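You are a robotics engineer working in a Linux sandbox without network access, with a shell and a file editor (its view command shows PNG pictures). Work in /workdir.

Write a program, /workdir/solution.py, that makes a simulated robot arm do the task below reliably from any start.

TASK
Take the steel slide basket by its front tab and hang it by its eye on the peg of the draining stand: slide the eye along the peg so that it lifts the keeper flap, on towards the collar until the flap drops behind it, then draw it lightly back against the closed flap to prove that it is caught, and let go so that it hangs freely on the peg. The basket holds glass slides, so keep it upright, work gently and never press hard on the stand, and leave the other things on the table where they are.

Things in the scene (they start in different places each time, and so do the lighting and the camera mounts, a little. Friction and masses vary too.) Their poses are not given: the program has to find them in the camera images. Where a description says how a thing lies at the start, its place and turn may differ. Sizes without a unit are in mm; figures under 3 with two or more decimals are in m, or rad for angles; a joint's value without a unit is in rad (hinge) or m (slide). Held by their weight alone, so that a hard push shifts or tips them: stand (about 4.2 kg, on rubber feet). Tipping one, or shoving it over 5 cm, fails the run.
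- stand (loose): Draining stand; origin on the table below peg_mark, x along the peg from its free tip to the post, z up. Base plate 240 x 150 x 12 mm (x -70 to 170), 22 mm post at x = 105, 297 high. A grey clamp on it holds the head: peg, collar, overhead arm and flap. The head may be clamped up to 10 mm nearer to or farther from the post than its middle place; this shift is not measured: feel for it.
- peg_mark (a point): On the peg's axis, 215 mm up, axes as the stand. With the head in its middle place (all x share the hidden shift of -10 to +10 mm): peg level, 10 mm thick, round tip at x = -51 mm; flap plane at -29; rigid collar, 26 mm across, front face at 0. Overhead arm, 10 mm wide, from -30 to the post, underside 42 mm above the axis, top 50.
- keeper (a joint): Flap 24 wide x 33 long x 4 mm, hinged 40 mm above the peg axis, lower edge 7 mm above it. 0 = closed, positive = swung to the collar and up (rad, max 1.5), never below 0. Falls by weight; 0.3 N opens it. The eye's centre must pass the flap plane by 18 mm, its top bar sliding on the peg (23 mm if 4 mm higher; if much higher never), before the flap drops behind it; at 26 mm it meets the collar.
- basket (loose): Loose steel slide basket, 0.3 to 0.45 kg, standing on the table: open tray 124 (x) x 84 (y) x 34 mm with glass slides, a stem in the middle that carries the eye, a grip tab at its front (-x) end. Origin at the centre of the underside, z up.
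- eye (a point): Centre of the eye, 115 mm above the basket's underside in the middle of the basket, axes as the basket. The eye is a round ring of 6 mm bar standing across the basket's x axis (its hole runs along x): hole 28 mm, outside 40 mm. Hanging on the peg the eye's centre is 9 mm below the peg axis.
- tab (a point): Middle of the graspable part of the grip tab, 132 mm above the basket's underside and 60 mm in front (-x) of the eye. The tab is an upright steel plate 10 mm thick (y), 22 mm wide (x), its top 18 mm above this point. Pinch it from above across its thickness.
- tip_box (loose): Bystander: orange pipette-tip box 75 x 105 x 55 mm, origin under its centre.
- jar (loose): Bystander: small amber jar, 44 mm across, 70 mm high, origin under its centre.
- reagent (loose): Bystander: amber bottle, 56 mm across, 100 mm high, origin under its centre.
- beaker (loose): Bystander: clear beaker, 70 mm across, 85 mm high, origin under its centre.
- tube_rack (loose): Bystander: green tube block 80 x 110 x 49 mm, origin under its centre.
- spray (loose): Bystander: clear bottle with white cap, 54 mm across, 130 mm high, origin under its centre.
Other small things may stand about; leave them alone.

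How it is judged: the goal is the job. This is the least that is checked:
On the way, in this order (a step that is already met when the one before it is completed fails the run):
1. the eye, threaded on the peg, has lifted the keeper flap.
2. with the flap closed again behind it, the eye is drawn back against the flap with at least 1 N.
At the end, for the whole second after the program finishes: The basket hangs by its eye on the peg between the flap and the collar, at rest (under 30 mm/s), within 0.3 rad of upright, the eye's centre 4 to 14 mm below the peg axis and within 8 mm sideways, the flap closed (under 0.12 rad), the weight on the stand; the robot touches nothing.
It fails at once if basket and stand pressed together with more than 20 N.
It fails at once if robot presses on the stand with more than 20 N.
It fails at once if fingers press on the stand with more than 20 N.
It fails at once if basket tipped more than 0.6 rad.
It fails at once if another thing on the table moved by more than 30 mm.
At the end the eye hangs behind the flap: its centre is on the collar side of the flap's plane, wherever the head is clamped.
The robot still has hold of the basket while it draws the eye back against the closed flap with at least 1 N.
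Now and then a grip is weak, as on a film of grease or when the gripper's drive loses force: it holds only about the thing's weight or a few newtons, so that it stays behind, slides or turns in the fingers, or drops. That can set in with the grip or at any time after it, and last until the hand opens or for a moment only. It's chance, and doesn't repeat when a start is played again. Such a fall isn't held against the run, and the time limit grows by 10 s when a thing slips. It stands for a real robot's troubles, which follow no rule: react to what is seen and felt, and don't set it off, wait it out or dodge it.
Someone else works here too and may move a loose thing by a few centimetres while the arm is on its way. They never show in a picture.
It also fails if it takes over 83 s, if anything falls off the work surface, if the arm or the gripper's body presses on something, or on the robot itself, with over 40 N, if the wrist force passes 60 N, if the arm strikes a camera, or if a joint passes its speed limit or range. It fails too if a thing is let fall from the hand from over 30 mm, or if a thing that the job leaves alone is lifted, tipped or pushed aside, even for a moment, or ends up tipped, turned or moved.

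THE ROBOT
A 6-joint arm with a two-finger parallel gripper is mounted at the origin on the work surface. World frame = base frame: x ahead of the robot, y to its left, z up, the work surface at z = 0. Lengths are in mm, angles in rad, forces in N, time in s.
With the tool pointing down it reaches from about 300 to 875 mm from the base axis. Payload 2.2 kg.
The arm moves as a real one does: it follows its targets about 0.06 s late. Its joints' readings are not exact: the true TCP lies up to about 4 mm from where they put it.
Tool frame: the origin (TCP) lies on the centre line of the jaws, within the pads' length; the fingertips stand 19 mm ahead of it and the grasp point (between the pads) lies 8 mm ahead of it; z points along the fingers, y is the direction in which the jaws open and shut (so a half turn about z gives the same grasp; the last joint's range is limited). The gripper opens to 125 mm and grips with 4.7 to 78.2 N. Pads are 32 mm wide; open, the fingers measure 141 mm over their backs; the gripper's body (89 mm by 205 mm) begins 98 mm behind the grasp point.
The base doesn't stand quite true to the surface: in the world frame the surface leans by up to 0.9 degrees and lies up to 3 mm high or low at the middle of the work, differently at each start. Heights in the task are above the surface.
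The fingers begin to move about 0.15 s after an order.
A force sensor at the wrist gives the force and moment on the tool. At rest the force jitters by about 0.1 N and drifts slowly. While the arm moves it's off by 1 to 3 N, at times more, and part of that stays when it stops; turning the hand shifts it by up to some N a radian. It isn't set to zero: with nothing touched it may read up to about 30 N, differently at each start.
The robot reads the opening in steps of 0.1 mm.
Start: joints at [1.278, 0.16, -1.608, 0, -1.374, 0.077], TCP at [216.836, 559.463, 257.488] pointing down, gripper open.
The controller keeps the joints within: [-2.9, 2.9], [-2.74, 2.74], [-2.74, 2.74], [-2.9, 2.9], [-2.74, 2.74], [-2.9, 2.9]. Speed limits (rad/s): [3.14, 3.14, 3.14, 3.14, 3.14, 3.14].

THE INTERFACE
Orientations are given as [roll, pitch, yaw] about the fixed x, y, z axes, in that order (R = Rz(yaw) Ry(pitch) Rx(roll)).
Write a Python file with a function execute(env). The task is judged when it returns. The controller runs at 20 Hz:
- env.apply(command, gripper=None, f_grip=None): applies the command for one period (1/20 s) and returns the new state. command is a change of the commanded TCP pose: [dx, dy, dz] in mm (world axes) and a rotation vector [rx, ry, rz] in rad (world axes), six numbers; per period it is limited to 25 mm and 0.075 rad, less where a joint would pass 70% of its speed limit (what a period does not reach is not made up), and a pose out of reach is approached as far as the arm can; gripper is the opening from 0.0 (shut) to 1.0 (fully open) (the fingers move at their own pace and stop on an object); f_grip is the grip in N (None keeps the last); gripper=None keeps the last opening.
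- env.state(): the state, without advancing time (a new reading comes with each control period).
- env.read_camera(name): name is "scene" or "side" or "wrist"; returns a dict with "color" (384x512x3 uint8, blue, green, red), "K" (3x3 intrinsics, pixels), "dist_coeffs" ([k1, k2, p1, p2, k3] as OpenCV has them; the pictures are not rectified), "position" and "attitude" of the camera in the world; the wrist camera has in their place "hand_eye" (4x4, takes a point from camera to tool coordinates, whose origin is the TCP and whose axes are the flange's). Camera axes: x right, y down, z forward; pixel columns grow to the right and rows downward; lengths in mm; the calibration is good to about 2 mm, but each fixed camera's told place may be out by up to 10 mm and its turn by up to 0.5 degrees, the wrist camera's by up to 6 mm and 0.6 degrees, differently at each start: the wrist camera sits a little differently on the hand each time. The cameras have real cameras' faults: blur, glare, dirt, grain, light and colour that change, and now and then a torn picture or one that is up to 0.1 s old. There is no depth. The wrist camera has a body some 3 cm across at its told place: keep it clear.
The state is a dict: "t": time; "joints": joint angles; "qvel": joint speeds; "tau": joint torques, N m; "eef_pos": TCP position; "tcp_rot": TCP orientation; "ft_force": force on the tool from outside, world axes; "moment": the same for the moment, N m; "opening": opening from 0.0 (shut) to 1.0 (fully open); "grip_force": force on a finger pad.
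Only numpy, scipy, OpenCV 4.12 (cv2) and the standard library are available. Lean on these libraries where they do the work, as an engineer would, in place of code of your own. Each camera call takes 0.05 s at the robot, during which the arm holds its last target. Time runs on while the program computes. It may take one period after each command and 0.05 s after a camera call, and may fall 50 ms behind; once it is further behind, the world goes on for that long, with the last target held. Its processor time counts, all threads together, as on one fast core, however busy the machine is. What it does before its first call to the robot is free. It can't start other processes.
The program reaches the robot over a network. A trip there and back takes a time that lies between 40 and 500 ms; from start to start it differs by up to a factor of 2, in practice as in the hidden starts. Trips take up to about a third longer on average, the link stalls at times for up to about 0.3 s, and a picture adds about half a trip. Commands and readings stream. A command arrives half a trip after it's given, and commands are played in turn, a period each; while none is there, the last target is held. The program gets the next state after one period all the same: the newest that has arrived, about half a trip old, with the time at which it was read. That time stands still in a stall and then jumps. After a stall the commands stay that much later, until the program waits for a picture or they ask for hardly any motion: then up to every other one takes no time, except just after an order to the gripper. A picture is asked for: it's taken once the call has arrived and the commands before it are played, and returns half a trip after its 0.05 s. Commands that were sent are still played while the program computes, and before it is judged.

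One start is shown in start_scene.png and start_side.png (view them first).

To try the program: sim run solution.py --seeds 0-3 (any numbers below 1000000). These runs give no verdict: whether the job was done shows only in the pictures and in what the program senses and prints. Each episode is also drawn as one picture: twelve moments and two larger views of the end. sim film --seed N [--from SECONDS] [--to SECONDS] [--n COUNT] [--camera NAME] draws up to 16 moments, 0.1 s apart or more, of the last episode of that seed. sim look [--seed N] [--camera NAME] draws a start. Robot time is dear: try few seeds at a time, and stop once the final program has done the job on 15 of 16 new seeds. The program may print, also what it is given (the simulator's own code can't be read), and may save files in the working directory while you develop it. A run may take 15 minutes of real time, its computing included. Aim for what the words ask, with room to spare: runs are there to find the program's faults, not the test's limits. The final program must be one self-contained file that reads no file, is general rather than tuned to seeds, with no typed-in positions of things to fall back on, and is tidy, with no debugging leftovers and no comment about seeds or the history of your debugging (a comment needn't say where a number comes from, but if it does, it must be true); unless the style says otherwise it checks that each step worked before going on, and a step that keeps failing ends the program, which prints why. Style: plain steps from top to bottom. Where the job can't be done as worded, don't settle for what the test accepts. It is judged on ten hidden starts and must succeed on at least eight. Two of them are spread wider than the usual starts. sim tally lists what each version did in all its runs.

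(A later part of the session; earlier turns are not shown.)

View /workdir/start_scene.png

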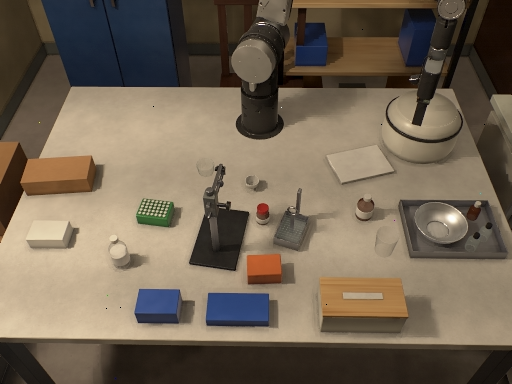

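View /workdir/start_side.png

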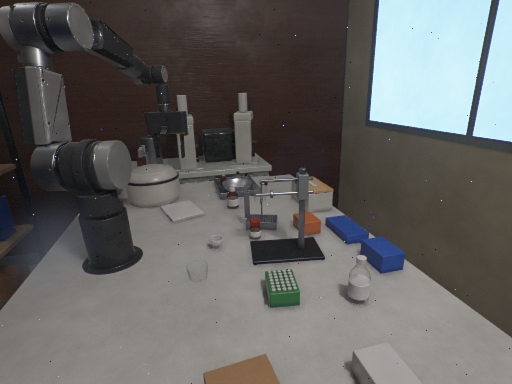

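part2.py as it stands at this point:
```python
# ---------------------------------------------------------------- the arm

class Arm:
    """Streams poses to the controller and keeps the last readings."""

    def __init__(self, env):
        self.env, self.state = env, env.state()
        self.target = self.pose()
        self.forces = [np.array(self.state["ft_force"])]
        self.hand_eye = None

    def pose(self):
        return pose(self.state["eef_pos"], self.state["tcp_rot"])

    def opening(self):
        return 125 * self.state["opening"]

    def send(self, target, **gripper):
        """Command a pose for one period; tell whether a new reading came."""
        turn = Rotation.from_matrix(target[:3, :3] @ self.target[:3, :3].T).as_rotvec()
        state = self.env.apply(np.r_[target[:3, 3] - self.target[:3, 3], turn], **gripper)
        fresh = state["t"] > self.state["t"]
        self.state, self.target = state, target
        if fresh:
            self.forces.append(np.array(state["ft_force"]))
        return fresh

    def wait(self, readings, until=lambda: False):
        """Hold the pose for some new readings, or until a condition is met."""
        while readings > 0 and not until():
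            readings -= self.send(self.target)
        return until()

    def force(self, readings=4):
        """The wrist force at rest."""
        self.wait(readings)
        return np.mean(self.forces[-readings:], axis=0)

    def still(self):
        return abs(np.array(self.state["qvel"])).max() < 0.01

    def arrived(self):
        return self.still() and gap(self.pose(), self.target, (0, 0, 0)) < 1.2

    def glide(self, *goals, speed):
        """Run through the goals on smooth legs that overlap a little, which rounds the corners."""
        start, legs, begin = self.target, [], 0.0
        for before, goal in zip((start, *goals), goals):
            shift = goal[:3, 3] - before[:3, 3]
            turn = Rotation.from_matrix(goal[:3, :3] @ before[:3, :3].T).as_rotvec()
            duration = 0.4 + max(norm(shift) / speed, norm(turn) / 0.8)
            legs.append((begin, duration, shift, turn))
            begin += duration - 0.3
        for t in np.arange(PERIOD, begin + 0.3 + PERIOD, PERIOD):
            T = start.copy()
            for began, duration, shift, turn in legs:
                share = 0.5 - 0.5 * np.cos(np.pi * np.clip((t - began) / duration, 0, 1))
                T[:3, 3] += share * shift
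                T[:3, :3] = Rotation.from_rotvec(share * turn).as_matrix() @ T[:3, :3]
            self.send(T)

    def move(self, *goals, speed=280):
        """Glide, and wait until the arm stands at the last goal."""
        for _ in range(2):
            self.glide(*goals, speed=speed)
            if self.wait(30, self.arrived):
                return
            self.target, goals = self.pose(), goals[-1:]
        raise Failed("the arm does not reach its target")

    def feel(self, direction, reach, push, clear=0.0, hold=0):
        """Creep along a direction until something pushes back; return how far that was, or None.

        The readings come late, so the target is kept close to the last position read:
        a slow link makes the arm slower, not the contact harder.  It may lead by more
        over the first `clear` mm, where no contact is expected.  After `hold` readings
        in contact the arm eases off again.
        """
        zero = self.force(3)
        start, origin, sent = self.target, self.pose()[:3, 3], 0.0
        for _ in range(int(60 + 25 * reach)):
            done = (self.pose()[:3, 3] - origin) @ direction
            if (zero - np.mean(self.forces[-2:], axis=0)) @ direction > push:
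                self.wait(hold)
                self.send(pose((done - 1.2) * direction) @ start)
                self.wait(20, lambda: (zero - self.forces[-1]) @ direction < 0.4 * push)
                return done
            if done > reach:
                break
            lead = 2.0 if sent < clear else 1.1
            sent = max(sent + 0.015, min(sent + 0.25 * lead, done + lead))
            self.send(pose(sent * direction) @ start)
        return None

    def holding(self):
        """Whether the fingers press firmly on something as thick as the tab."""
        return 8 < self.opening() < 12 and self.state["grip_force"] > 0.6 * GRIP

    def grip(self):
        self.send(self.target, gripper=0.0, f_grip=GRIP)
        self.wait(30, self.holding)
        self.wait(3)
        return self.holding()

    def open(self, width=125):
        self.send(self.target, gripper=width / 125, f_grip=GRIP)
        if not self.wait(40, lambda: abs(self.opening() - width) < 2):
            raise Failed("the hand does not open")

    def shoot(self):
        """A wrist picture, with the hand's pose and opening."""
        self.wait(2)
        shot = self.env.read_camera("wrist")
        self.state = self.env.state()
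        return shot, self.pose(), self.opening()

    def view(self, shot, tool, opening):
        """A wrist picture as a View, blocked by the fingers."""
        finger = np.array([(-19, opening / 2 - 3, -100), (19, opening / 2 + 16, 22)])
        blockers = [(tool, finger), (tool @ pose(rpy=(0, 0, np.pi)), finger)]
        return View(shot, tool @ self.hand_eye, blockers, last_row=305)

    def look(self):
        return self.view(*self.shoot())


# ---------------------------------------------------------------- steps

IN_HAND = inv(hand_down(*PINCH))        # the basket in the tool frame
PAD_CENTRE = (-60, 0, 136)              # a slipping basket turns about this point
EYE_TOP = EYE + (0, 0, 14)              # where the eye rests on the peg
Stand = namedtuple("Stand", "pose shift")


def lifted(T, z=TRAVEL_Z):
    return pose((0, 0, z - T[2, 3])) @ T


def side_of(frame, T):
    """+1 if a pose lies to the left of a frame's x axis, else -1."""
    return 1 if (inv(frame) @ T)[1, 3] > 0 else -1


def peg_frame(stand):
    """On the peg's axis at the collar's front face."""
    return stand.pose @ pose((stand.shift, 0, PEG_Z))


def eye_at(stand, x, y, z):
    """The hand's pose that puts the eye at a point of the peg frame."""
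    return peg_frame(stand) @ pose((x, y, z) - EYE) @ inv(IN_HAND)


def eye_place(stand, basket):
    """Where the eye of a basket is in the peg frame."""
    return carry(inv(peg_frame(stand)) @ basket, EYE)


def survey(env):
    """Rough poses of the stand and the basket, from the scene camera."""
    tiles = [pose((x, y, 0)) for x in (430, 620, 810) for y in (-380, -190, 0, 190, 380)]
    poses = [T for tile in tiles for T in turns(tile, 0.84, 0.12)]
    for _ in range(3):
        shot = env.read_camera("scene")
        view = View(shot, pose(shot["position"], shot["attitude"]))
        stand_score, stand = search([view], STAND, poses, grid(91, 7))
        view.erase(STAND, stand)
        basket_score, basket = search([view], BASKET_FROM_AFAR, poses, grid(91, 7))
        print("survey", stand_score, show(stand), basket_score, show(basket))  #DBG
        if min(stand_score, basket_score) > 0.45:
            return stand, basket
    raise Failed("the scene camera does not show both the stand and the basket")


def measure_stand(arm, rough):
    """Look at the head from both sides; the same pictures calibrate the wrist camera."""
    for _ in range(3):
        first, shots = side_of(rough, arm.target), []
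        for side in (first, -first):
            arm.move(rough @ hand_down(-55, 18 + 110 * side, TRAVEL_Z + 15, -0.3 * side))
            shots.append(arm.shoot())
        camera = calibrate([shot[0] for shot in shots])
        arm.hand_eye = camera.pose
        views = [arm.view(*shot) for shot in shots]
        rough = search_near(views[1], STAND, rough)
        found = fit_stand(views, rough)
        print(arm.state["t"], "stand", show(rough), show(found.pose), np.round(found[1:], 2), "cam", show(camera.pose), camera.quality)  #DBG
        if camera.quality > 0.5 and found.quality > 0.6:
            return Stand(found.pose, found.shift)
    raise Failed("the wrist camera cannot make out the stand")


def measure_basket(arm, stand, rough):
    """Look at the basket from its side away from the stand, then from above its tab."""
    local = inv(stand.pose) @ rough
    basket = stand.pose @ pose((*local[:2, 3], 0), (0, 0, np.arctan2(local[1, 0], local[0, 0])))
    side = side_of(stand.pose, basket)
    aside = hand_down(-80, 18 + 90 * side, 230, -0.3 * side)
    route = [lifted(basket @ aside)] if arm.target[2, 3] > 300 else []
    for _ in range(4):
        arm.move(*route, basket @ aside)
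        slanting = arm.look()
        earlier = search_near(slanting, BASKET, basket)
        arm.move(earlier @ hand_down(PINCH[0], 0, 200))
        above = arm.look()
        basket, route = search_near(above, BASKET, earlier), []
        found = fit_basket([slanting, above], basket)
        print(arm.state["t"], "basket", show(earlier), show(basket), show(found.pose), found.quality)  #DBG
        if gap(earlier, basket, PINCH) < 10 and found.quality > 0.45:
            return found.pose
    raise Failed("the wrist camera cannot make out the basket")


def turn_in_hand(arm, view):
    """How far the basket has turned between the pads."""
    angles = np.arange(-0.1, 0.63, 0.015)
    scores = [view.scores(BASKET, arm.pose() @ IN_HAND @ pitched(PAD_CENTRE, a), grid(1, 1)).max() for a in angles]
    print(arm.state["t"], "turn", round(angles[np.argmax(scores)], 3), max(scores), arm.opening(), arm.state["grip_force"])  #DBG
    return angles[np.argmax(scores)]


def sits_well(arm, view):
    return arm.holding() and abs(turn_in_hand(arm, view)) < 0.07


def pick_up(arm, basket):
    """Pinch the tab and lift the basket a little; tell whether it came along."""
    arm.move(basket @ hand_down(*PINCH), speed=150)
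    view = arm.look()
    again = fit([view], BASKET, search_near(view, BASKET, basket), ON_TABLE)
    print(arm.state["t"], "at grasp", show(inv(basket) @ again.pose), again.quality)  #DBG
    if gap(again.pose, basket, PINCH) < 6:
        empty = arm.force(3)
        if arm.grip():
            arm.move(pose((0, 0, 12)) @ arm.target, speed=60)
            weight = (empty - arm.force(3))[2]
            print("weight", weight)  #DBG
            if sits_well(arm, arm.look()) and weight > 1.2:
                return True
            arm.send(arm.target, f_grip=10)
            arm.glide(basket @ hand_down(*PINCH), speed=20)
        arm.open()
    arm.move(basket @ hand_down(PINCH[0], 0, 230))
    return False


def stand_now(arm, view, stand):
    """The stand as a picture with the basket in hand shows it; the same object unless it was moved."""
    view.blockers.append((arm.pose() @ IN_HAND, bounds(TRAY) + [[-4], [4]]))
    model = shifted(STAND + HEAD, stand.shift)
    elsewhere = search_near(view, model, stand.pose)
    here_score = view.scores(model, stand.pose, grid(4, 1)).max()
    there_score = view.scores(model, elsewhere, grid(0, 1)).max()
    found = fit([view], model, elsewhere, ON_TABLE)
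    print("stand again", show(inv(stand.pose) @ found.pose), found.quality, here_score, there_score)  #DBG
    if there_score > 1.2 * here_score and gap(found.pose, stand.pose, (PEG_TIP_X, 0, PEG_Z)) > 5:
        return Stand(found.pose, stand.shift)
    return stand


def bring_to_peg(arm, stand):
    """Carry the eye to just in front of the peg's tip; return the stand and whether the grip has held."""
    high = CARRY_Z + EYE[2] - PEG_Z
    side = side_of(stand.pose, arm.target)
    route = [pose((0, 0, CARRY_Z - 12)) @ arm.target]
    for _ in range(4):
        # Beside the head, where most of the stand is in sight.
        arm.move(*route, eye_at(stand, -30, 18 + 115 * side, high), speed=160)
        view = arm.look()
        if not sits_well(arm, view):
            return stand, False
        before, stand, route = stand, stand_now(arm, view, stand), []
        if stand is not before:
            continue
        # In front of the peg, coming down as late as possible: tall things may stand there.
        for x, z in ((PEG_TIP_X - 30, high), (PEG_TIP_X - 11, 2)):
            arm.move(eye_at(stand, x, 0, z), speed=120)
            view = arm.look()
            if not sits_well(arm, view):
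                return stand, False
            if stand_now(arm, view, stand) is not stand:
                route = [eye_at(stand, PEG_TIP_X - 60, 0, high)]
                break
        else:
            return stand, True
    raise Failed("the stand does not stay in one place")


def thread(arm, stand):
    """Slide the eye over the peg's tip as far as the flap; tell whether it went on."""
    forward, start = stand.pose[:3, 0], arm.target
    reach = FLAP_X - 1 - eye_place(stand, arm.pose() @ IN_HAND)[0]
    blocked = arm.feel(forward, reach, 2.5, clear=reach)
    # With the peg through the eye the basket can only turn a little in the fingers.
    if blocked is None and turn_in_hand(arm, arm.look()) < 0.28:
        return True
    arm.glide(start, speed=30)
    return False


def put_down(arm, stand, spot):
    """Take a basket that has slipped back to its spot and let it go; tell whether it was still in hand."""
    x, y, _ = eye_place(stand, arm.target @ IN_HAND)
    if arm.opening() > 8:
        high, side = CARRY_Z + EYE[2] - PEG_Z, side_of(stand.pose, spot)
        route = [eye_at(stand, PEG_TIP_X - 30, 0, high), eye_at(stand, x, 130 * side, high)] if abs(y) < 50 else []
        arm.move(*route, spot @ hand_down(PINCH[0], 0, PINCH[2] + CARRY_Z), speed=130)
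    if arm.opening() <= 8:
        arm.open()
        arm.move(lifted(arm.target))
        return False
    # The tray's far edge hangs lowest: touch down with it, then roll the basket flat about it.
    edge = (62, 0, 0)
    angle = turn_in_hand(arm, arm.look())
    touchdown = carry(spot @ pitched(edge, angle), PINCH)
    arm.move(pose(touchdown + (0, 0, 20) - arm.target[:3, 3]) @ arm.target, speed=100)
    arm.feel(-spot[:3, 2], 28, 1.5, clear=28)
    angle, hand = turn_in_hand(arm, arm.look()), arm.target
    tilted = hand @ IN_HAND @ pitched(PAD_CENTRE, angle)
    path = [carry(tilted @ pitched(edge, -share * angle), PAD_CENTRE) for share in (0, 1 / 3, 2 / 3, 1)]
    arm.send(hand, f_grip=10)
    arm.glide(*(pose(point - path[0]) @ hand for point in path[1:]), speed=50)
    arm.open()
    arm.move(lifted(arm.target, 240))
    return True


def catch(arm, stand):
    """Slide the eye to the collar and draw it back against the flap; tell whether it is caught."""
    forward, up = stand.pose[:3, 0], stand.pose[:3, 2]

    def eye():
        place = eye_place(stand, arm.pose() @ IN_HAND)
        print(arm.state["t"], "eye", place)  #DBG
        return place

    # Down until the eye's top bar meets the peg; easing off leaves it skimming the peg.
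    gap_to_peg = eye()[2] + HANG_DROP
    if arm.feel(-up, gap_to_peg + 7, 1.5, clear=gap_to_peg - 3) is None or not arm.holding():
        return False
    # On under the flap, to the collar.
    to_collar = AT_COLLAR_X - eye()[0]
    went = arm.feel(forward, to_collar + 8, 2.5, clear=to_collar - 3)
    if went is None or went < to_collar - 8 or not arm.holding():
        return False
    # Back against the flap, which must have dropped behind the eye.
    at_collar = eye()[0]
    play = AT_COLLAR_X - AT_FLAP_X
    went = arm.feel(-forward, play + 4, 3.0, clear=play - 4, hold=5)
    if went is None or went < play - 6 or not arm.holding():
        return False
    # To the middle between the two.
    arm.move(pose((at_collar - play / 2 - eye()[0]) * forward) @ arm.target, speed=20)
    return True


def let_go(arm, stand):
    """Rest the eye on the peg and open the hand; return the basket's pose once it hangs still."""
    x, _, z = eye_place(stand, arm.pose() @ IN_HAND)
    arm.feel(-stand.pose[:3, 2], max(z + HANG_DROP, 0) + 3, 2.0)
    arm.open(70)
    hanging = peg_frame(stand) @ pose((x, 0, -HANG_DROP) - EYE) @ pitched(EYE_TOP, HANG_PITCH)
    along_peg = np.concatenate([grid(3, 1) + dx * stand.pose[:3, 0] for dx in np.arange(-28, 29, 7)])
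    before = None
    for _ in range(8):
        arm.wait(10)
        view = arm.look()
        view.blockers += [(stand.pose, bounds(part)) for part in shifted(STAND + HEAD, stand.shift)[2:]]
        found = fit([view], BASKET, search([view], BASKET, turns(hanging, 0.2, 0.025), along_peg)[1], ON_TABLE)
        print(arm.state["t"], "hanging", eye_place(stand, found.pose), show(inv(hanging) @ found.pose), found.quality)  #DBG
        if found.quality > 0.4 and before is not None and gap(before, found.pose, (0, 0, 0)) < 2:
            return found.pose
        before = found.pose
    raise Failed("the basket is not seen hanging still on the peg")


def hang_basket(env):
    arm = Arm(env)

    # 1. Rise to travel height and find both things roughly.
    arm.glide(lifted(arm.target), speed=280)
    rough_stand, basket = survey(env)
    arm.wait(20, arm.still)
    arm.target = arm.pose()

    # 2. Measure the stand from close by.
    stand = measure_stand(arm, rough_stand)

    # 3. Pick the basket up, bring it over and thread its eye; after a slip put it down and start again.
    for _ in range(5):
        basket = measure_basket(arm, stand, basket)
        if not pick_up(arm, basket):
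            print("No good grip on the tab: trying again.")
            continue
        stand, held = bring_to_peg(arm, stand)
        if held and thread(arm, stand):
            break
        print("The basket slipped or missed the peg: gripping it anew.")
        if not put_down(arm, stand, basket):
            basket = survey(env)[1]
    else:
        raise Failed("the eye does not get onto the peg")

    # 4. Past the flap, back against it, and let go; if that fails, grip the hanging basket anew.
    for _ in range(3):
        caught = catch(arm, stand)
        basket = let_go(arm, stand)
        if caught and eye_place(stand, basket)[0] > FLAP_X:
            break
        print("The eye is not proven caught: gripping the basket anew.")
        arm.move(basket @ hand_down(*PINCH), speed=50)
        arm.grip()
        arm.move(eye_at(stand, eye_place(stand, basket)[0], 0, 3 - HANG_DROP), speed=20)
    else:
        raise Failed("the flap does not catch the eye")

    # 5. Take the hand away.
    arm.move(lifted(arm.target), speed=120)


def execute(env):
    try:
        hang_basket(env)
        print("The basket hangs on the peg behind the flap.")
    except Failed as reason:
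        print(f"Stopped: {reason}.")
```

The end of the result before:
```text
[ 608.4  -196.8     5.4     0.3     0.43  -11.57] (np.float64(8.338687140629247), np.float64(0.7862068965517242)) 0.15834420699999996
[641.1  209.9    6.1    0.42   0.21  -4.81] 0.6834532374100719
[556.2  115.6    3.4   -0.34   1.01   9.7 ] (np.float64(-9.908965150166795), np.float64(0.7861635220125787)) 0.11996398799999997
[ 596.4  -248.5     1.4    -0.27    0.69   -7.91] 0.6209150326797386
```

```bash
cd /workdir; python3 - <<'E'
s=open('part2.py').read()
s=s.replace("start, origin, sent = self.target, self.pose()[:3, 3], 0.0","start, sent = self.target, 0.0").replace("done = (self.pose()[:3, 3] - origin) @ direction","done = (self.pose() - start)[:3, 3] @ direction")
open('part2.py','w').write(s)
E
cat > mk.sh <<'E'
cd /workdir; cat part1.py part2.py dev/harness.py > dev/run.py; cat part1.py part2.py | grep -v '#DBG' > solution.py
E
sh mk.sh; sim run dev/run.py --seeds 2-6
```

```text
seed 2: ran (52.47 s, 2.08 s of it while the program computed)
  peaks (forces smoothed over 0.04 s; joint_speed as a share of its limit): {'wrist_N': 8.3, 'joint_speed': 0.35}; upsets: ['basket was moved 19 mm at 11.6 s']
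  printed:
    survey 0.74712646 [ 585.   -141.      0.      0.      0.     -6.88] 0.6900889 [606.   296.     0.     0.     0.   -13.75]
    6.6333 stand [ 581.   -152.      0.      0.      0.     -8.31] [ 580.1  -151.9     2.8     0.3    -0.03   -9.44] [4.08 0.74] cam [  81.7    16.8  -186.7   -13.91   -0.15   89.79] 1.0
    12.3333 basket [613.   282.     5.2    0.3   -0.02 -12.32] [630.   272.     5.2    0.3   -0.02 -12.32] [629.9  273.5    1.5    0.33  -0.04 -11.35] 0.29365079365079366
    15.5583 basket [629.   272.     5.2    0.3   -0.02 -12.32] [629.   272.     5.2    0.3   -0.02 -12.32] [629.3  273.8    6.7    0.46  -0.01 -11.11] 0.6622516556291391
    17.0667 at grasp [0.6  0.5  0.   0.   0.   0.05] 0.8116883116883117
    weight 4.061841437743551
    19.4667 turn 0.02 0.7465371 9.61692258477287 69.99938249588013
    23.2 turn 0.005 0.7318426 9.61692258477287 69.99996900558472
    stand again [ 0.   1.7 -0.  -0.   0.  -0.1] 0.8260869565217391 0.73584324 0.73584324
    25.5167 turn 0.02 0.7203008 9.61692258477287 69.99950051307678
    stand again [ 3.4   1.8  -0.    0.    0.    0.35] 0.6111111111111112 0.65381694 0.7032793
    26.9917 turn -0.01 0.7025991 9.61692258477287 70.00001907348633
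    stand again [ 1.6   0.2  -0.    0.    0.   -2.43] 0.39622641509433965 0.68467873 0.69379526
    31.8667 turn -0.01 0.71337855 9.61692258477287 69.99938249588013
    31.8667 eye [-28.95   0.08   1.95]
    34.7833 eye [-29.43   0.04  -9.29]
    38.7833 eye [-2.72  0.13 -7.92]
    43.3833 eye [-23.83  -0.09  -8.76]
    47.9333 hanging [-13.7   -0.37  -8.99] [-2.3  -0.4   0.1   0.    0.    1.34] 0.5263157894736842
    48.7417 hanging [-14.52   3.11  -9.03] [-3.1   3.1   0.1   0.    0.    0.71] 0.5703703703703704
    49.5583 hanging [-14.88   2.    -9.05] [-3.5   2.    0.1   0.    0.    1.17] 0.5955882352941176
    The basket hangs on the peg behind the flap.
    data/run_1559_15_1300.pkl
seed 3: ran (43.05 s, 1.88 s of it while the program computed)
  peaks (forces smoothed over 0.04 s; joint_speed as a share of its limit): {'wrist_N': 7.98, 'joint_speed': 0.35}; upsets: ['basket was moved 25 mm at 7.8 s']
  printed:
    survey 0.79901683 [529. 169.   0.   0.   0.   0.] 0.7452471 [ 634.   -148.      0.      0.      0.    -13.75]
    5.8583 stand [515.   167.     0.     0.     0.     1.43] [514.5  165.3    2.1   -0.21  -0.39   1.45] [-5.76  0.7 ] cam [  76.8    17.6  -182.9   -13.88    0.16   90.23] 1.0
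    10.1167 basket [ 609.   -129.      4.     -0.09   -0.44  -15.18] [ 609.   -128.      4.     -0.09   -0.44  -15.18] [ 607.9  -125.8     2.      0.41   -0.13  -15.33] 0.7402597402597403
    11.5083 at grasp [ 1.8   0.1   0.   -0.    0.    0.03] 0.7597402597402597
    weight 3.3022109880839148
    13.775 turn 0.02 0.6507579 9.61692258477287 69.99981164932251
    17.0083 turn -0.01 0.663445 9.61692258477287 69.99958992004395
    stand again [ 1.9  -1.3  -0.    0.    0.   -0.08] 0.7160493827160493 0.7385937 0.7401548
    18.9667 turn -0.01 0.659523 9.61692258477287 69.9993646144867
    stand again [ 6.8   2.8  -0.    0.    0.   -0.76] 0.52 0.6224367 0.6183192
    20.3417 turn -0.025 0.61599934 9.61692258477287 69.99952912330627
    stand again [ 2.1  -0.8  -0.    0.    0.   -0.23] 0.5813953488372093 0.66905516 0.6461477
    24.4917 turn -0.01 0.6525013 9.61692258477287 69.99980449676514
    24.4917 eye [-29.59   0.15   2.  ]
    27.0417 eye [-29.66  -0.1   -8.81]
    31.05 eye [-2.36 -0.06 -7.74]
    35.25 eye [-23.38  -0.    -8.22]
    39.2667 hanging [-9.01  1.21 -8.98] [ 2.2   1.2  -0.1   0.    0.    3.43] 0.5275590551181102
    40.0833 hanging [-8.92  1.02 -8.98] [ 2.3   1.   -0.1   0.    0.    2.57] 0.5826771653543307
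    The basket hangs on the peg behind the flap.
    data/run_1545_7_1313.pkl
seed 4: ran (45.48 s, 1.9 s of it while the program computed)
  peaks (forces smoothed over 0.04 s; joint_speed as a share of its limit): {'wrist_N': 6.8, 'joint_speed': 0.33}
  printed:
    survey 0.65904784 [585.   274.     0.     0.     0.    -6.88] 0.73550457 [ 557.   -253.      0.      0.      0.    -20.63]
    6.2667 stand [598.   278.     0.     0.     0.    -9.74] [598.3  275.     4.7   -0.19   0.5   -9.86] [2.86 0.75] cam [  76.4    17.4  -190.2   -13.97    0.13   90.24] 0.9479166666666666
    11.1 basket [ 565.1  -249.      6.     -0.3     0.44  -23.49] [ 566.1  -249.      6.     -0.29    0.45  -22.06] [ 564.5  -249.2     4.7    -0.42    0.91  -23.09] 0.6818181818181818
    12.4583 at grasp [ 1.1   0.2   0.   -0.    0.   -0.01] 0.7337662337662337
    weight 3.423457348226745
    14.65 turn -0.025 0.66747904 9.61692258477287 69.9997615814209
    19.0917 turn -0.01 0.6967156 9.61692258477287 69.99994397163391
    stand again [ 1.5  -0.1   0.   -0.    0.    0.02] 0.8142857142857143 0.67914706 0.6824717
    20.9 turn -0.01 0.5594606 9.61692258477287 70.00016570091248
    stand again [ 4.   -1.4   0.    0.    0.   -2.28] 0.6333333333333333 0.55280405 0.5857185
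    22.2083 turn -0.01 0.57070756 9.61692258477287 70.00033736228943
    stand again [ 1.4   1.1   0.    0.    0.   -0.25] 0.5294117647058824 0.6383542 0.6327121
    26.1167 turn -0.025 0.6007123 9.61692258477287 69.99928951263428
    26.1167 eye [-29.24   0.     2.04]
    28.775 eye [-29.34  -0.18  -9.53]
    32.625 eye [-2.72 -0.69 -8.26]
    36.675 eye [-23.81   0.43  -8.79]
    41.075 hanging [-9.34  1.24 -8.92] [ 2.    1.2  -0.    0.    0.    2.78] 0.40310077519379844
    41.8583 hanging [-13.63   1.45  -9.1 ] [-2.3  1.4  0.   0.   0.   1.3] 0.4338235294117647
    42.6583 hanging [-13.78   1.36  -9.1 ] [-2.5   1.4   0.    0.    0.    0.96] 0.5481481481481482
    The basket hangs on the peg behind the flap.
    data/run_1572_40_1297.pkl
seed 5: ran (44.7 s, 1.85 s of it while the program computed)
  peaks (forces smoothed over 0.04 s; joint_speed as a share of its limit): {'wrist_N': 8.56, 'joint_speed': 0.3}
  printed:
    survey 0.71605366 [529.   232.     0.     0.     0.    -6.88] 0.604035 [ 599.   -246.      0.      0.      0.    -13.75]
    5.9583 stand [528.   239.     0.     0.     0.    -5.44] [528.7  237.6    4.7    0.31  -0.01  -5.58] [9.47 0.72] cam [  73.1    16.3  -187.8   -13.97   -0.06   89.88] 1.0
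    10.7833 basket [ 592.   -242.      2.1     0.3     0.06  -18.05] [ 593.   -241.      2.1     0.3     0.06  -18.05] [ 591.6  -239.     -3.1     0.56    0.13  -17.62] 0.5657894736842105
    12.225 at grasp [ 0.7   0.4   0.   -0.    0.    0.17] 0.7402597402597403
    weight 2.848749829456852
    14.425 turn -0.01 0.57053226 9.61692258477287 69.98839616775513
    18.75 turn -0.01 0.5873976 9.61692258477287 69.98756647109985
    stand again [ 1.7   0.   -0.   -0.    0.   -0.11] 0.7536231884057971 0.5558336 0.5746275
    20.6083 turn -0.04 0.60312957 9.61692258477287 69.98814225196838
    stand again [ 2.3  17.8  -0.1   0.    0.   -2.74] 0.52 0.5264566 0.32584316
    22.025 turn -0.04 0.6111635 9.61692258477287 69.98805284500122
    stand again [ 1.5  -0.4  -0.    0.    0.   -1.84] 0.6938775510204082 0.6218322 0.62782544
    26.0 turn -0.055 0.6102989 9.61692258477287 69.98794555664062
    26.0 eye [-29.56   0.07   1.99]
    28.5667 eye [-29.57  -0.15  -9.65]
    32.4583 eye [-3.17 -0.2  -8.22]
    36.5083 eye [-24.23   0.12  -8.93]
    41.0083 hanging [-9.95  2.77 -9.03] [ 2.    2.8  -0.2   0.    0.    4.44] 0.5555555555555556
    41.8167 hanging [-9.9   1.34 -8.98] [ 2.1  1.3 -0.1  0.   0.   2.7] 0.536
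    The basket hangs on the peg behind the flap.
    data/run_1554_-10_1301.pkl
seed 6: ran (67.33 s, 3.07 s of it while the program computed)
  peaks (forces smoothed over 0.04 s; joint_speed as a share of its limit): {'wrist_N': 14.7, 'joint_speed': 0.4}
  printed:
    survey 0.71408087 [ 507. -148.    0.    0.    0.    0.] 0.6745302 [578. 253.   0.   0.   0.   0.]
    6.5417 stand [ 489.   -143.      0.      0.      0.     -2.86] [ 488.7  -146.2     7.3     0.18    0.4    -2.96] [-5.01  0.78] cam [  77.8    15.8  -181.4   -13.92    0.13   90.16] 1.0
    11.8333 basket [563.1  256.     8.1    0.19   0.39  -1.43] [563.1  255.     8.1    0.2    0.39   0.  ] [561.1  254.5    4.8   -0.09   0.63  -0.84] 0.4304635761589404
    14.975 basket [564.1  256.     8.1    0.19   0.39  -1.43] [563.1  254.     8.1    0.19   0.39  -1.43] [561.1  254.4    6.3   -0.12   0.45  -0.9 ] 0.47333333333333333
    16.3583 at grasp [ 3.8  -0.2   0.    0.    0.    0.21] 0.7142857142857143
    weight 0.4218656163163409
    No good grip on the tab: trying again.
    24.4583 basket [564.1  256.4    8.2    0.2    0.39  -0.9 ] [564.1  254.4    8.2    0.2    0.39  -0.9 ] [561.   254.3    5.3   -0.15   0.61  -1.13] 0.4666666666666667
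    25.7583 at grasp [0.8  0.4  0.   0.   0.   0.25] 0.7012987012987013
    weight 2.5847431748532124
    28.125 turn 0.11 0.6432508 9.61692258477287 69.99947905540466
    No good grip on the tab: trying again.
    33.8417 basket [561.1  257.3    8.2    0.19   0.39  -1.14] [560.1  255.3    8.2    0.19   0.39  -1.14] [559.   254.5    5.2   -0.17   0.54  -1.42] 0.5033112582781457
    35.2583 at grasp [0.5  0.5  0.   0.   0.   0.29] 0.7402597402597403
    weight 3.4961558402158524
    37.5167 turn 0.005 0.6164624 9.61692258477287 69.99358177185059
    41.1167 turn -0.01 0.6239711 9.61692258477287 69.99520540237427
    stand again [0.5  1.4  0.   0.   0.   0.12] 0.8850574712643678 0.7447328 0.741868
    43.2583 turn 0.005 0.64673704 9.61692258477287 69.99437212944031
    stand again [ 0.3  -3.6   0.    0.    0.   -4.33] 0.4411764705882353 0.5491847 0.5479218
    44.725 turn -0.025 0.6382277 9.61692258477287 69.99488353729248
    stand again [ 1.   -0.4   0.    0.    0.   -0.62] 0.46 0.69458234 0.6937834
    48.6833 turn -0.025 0.6767661 9.61692258477287 69.99602794647217
    48.6833 eye [-29.35  -0.02   2.02]
    51.5667 eye [-29.62   0.08 -10.9 ]
    55.2167 eye [-3.58  0.23 -9.29]
    59.6667 eye [-24.78  -0.39 -10.35]
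    63.7333 hanging [-15.33   0.3   -9.1 ] [-3.    0.3   0.    0.    0.   -0.25] 0.674074074074074
    64.5083 hanging [-16.09   0.32  -9.09] [-3.7   0.3   0.1   0.    0.   -0.15] 0.6617647058823529
    The basket hangs on the peg behind the flap.
    data/run_1562_10_1300.pkl
seed 2 drawn, picture: /workdir/pics/film_12_2.png
seed 3 drawn, picture: /workdir/pics/film_12_3.png
seed 4 drawn, picture: /workdir/pics/film_12_4.png
seed 5 drawn, picture: /workdir/pics/film_12_5.png
seed 6 drawn, picture: /workdir/pics/film_12_6.png
5 run
```

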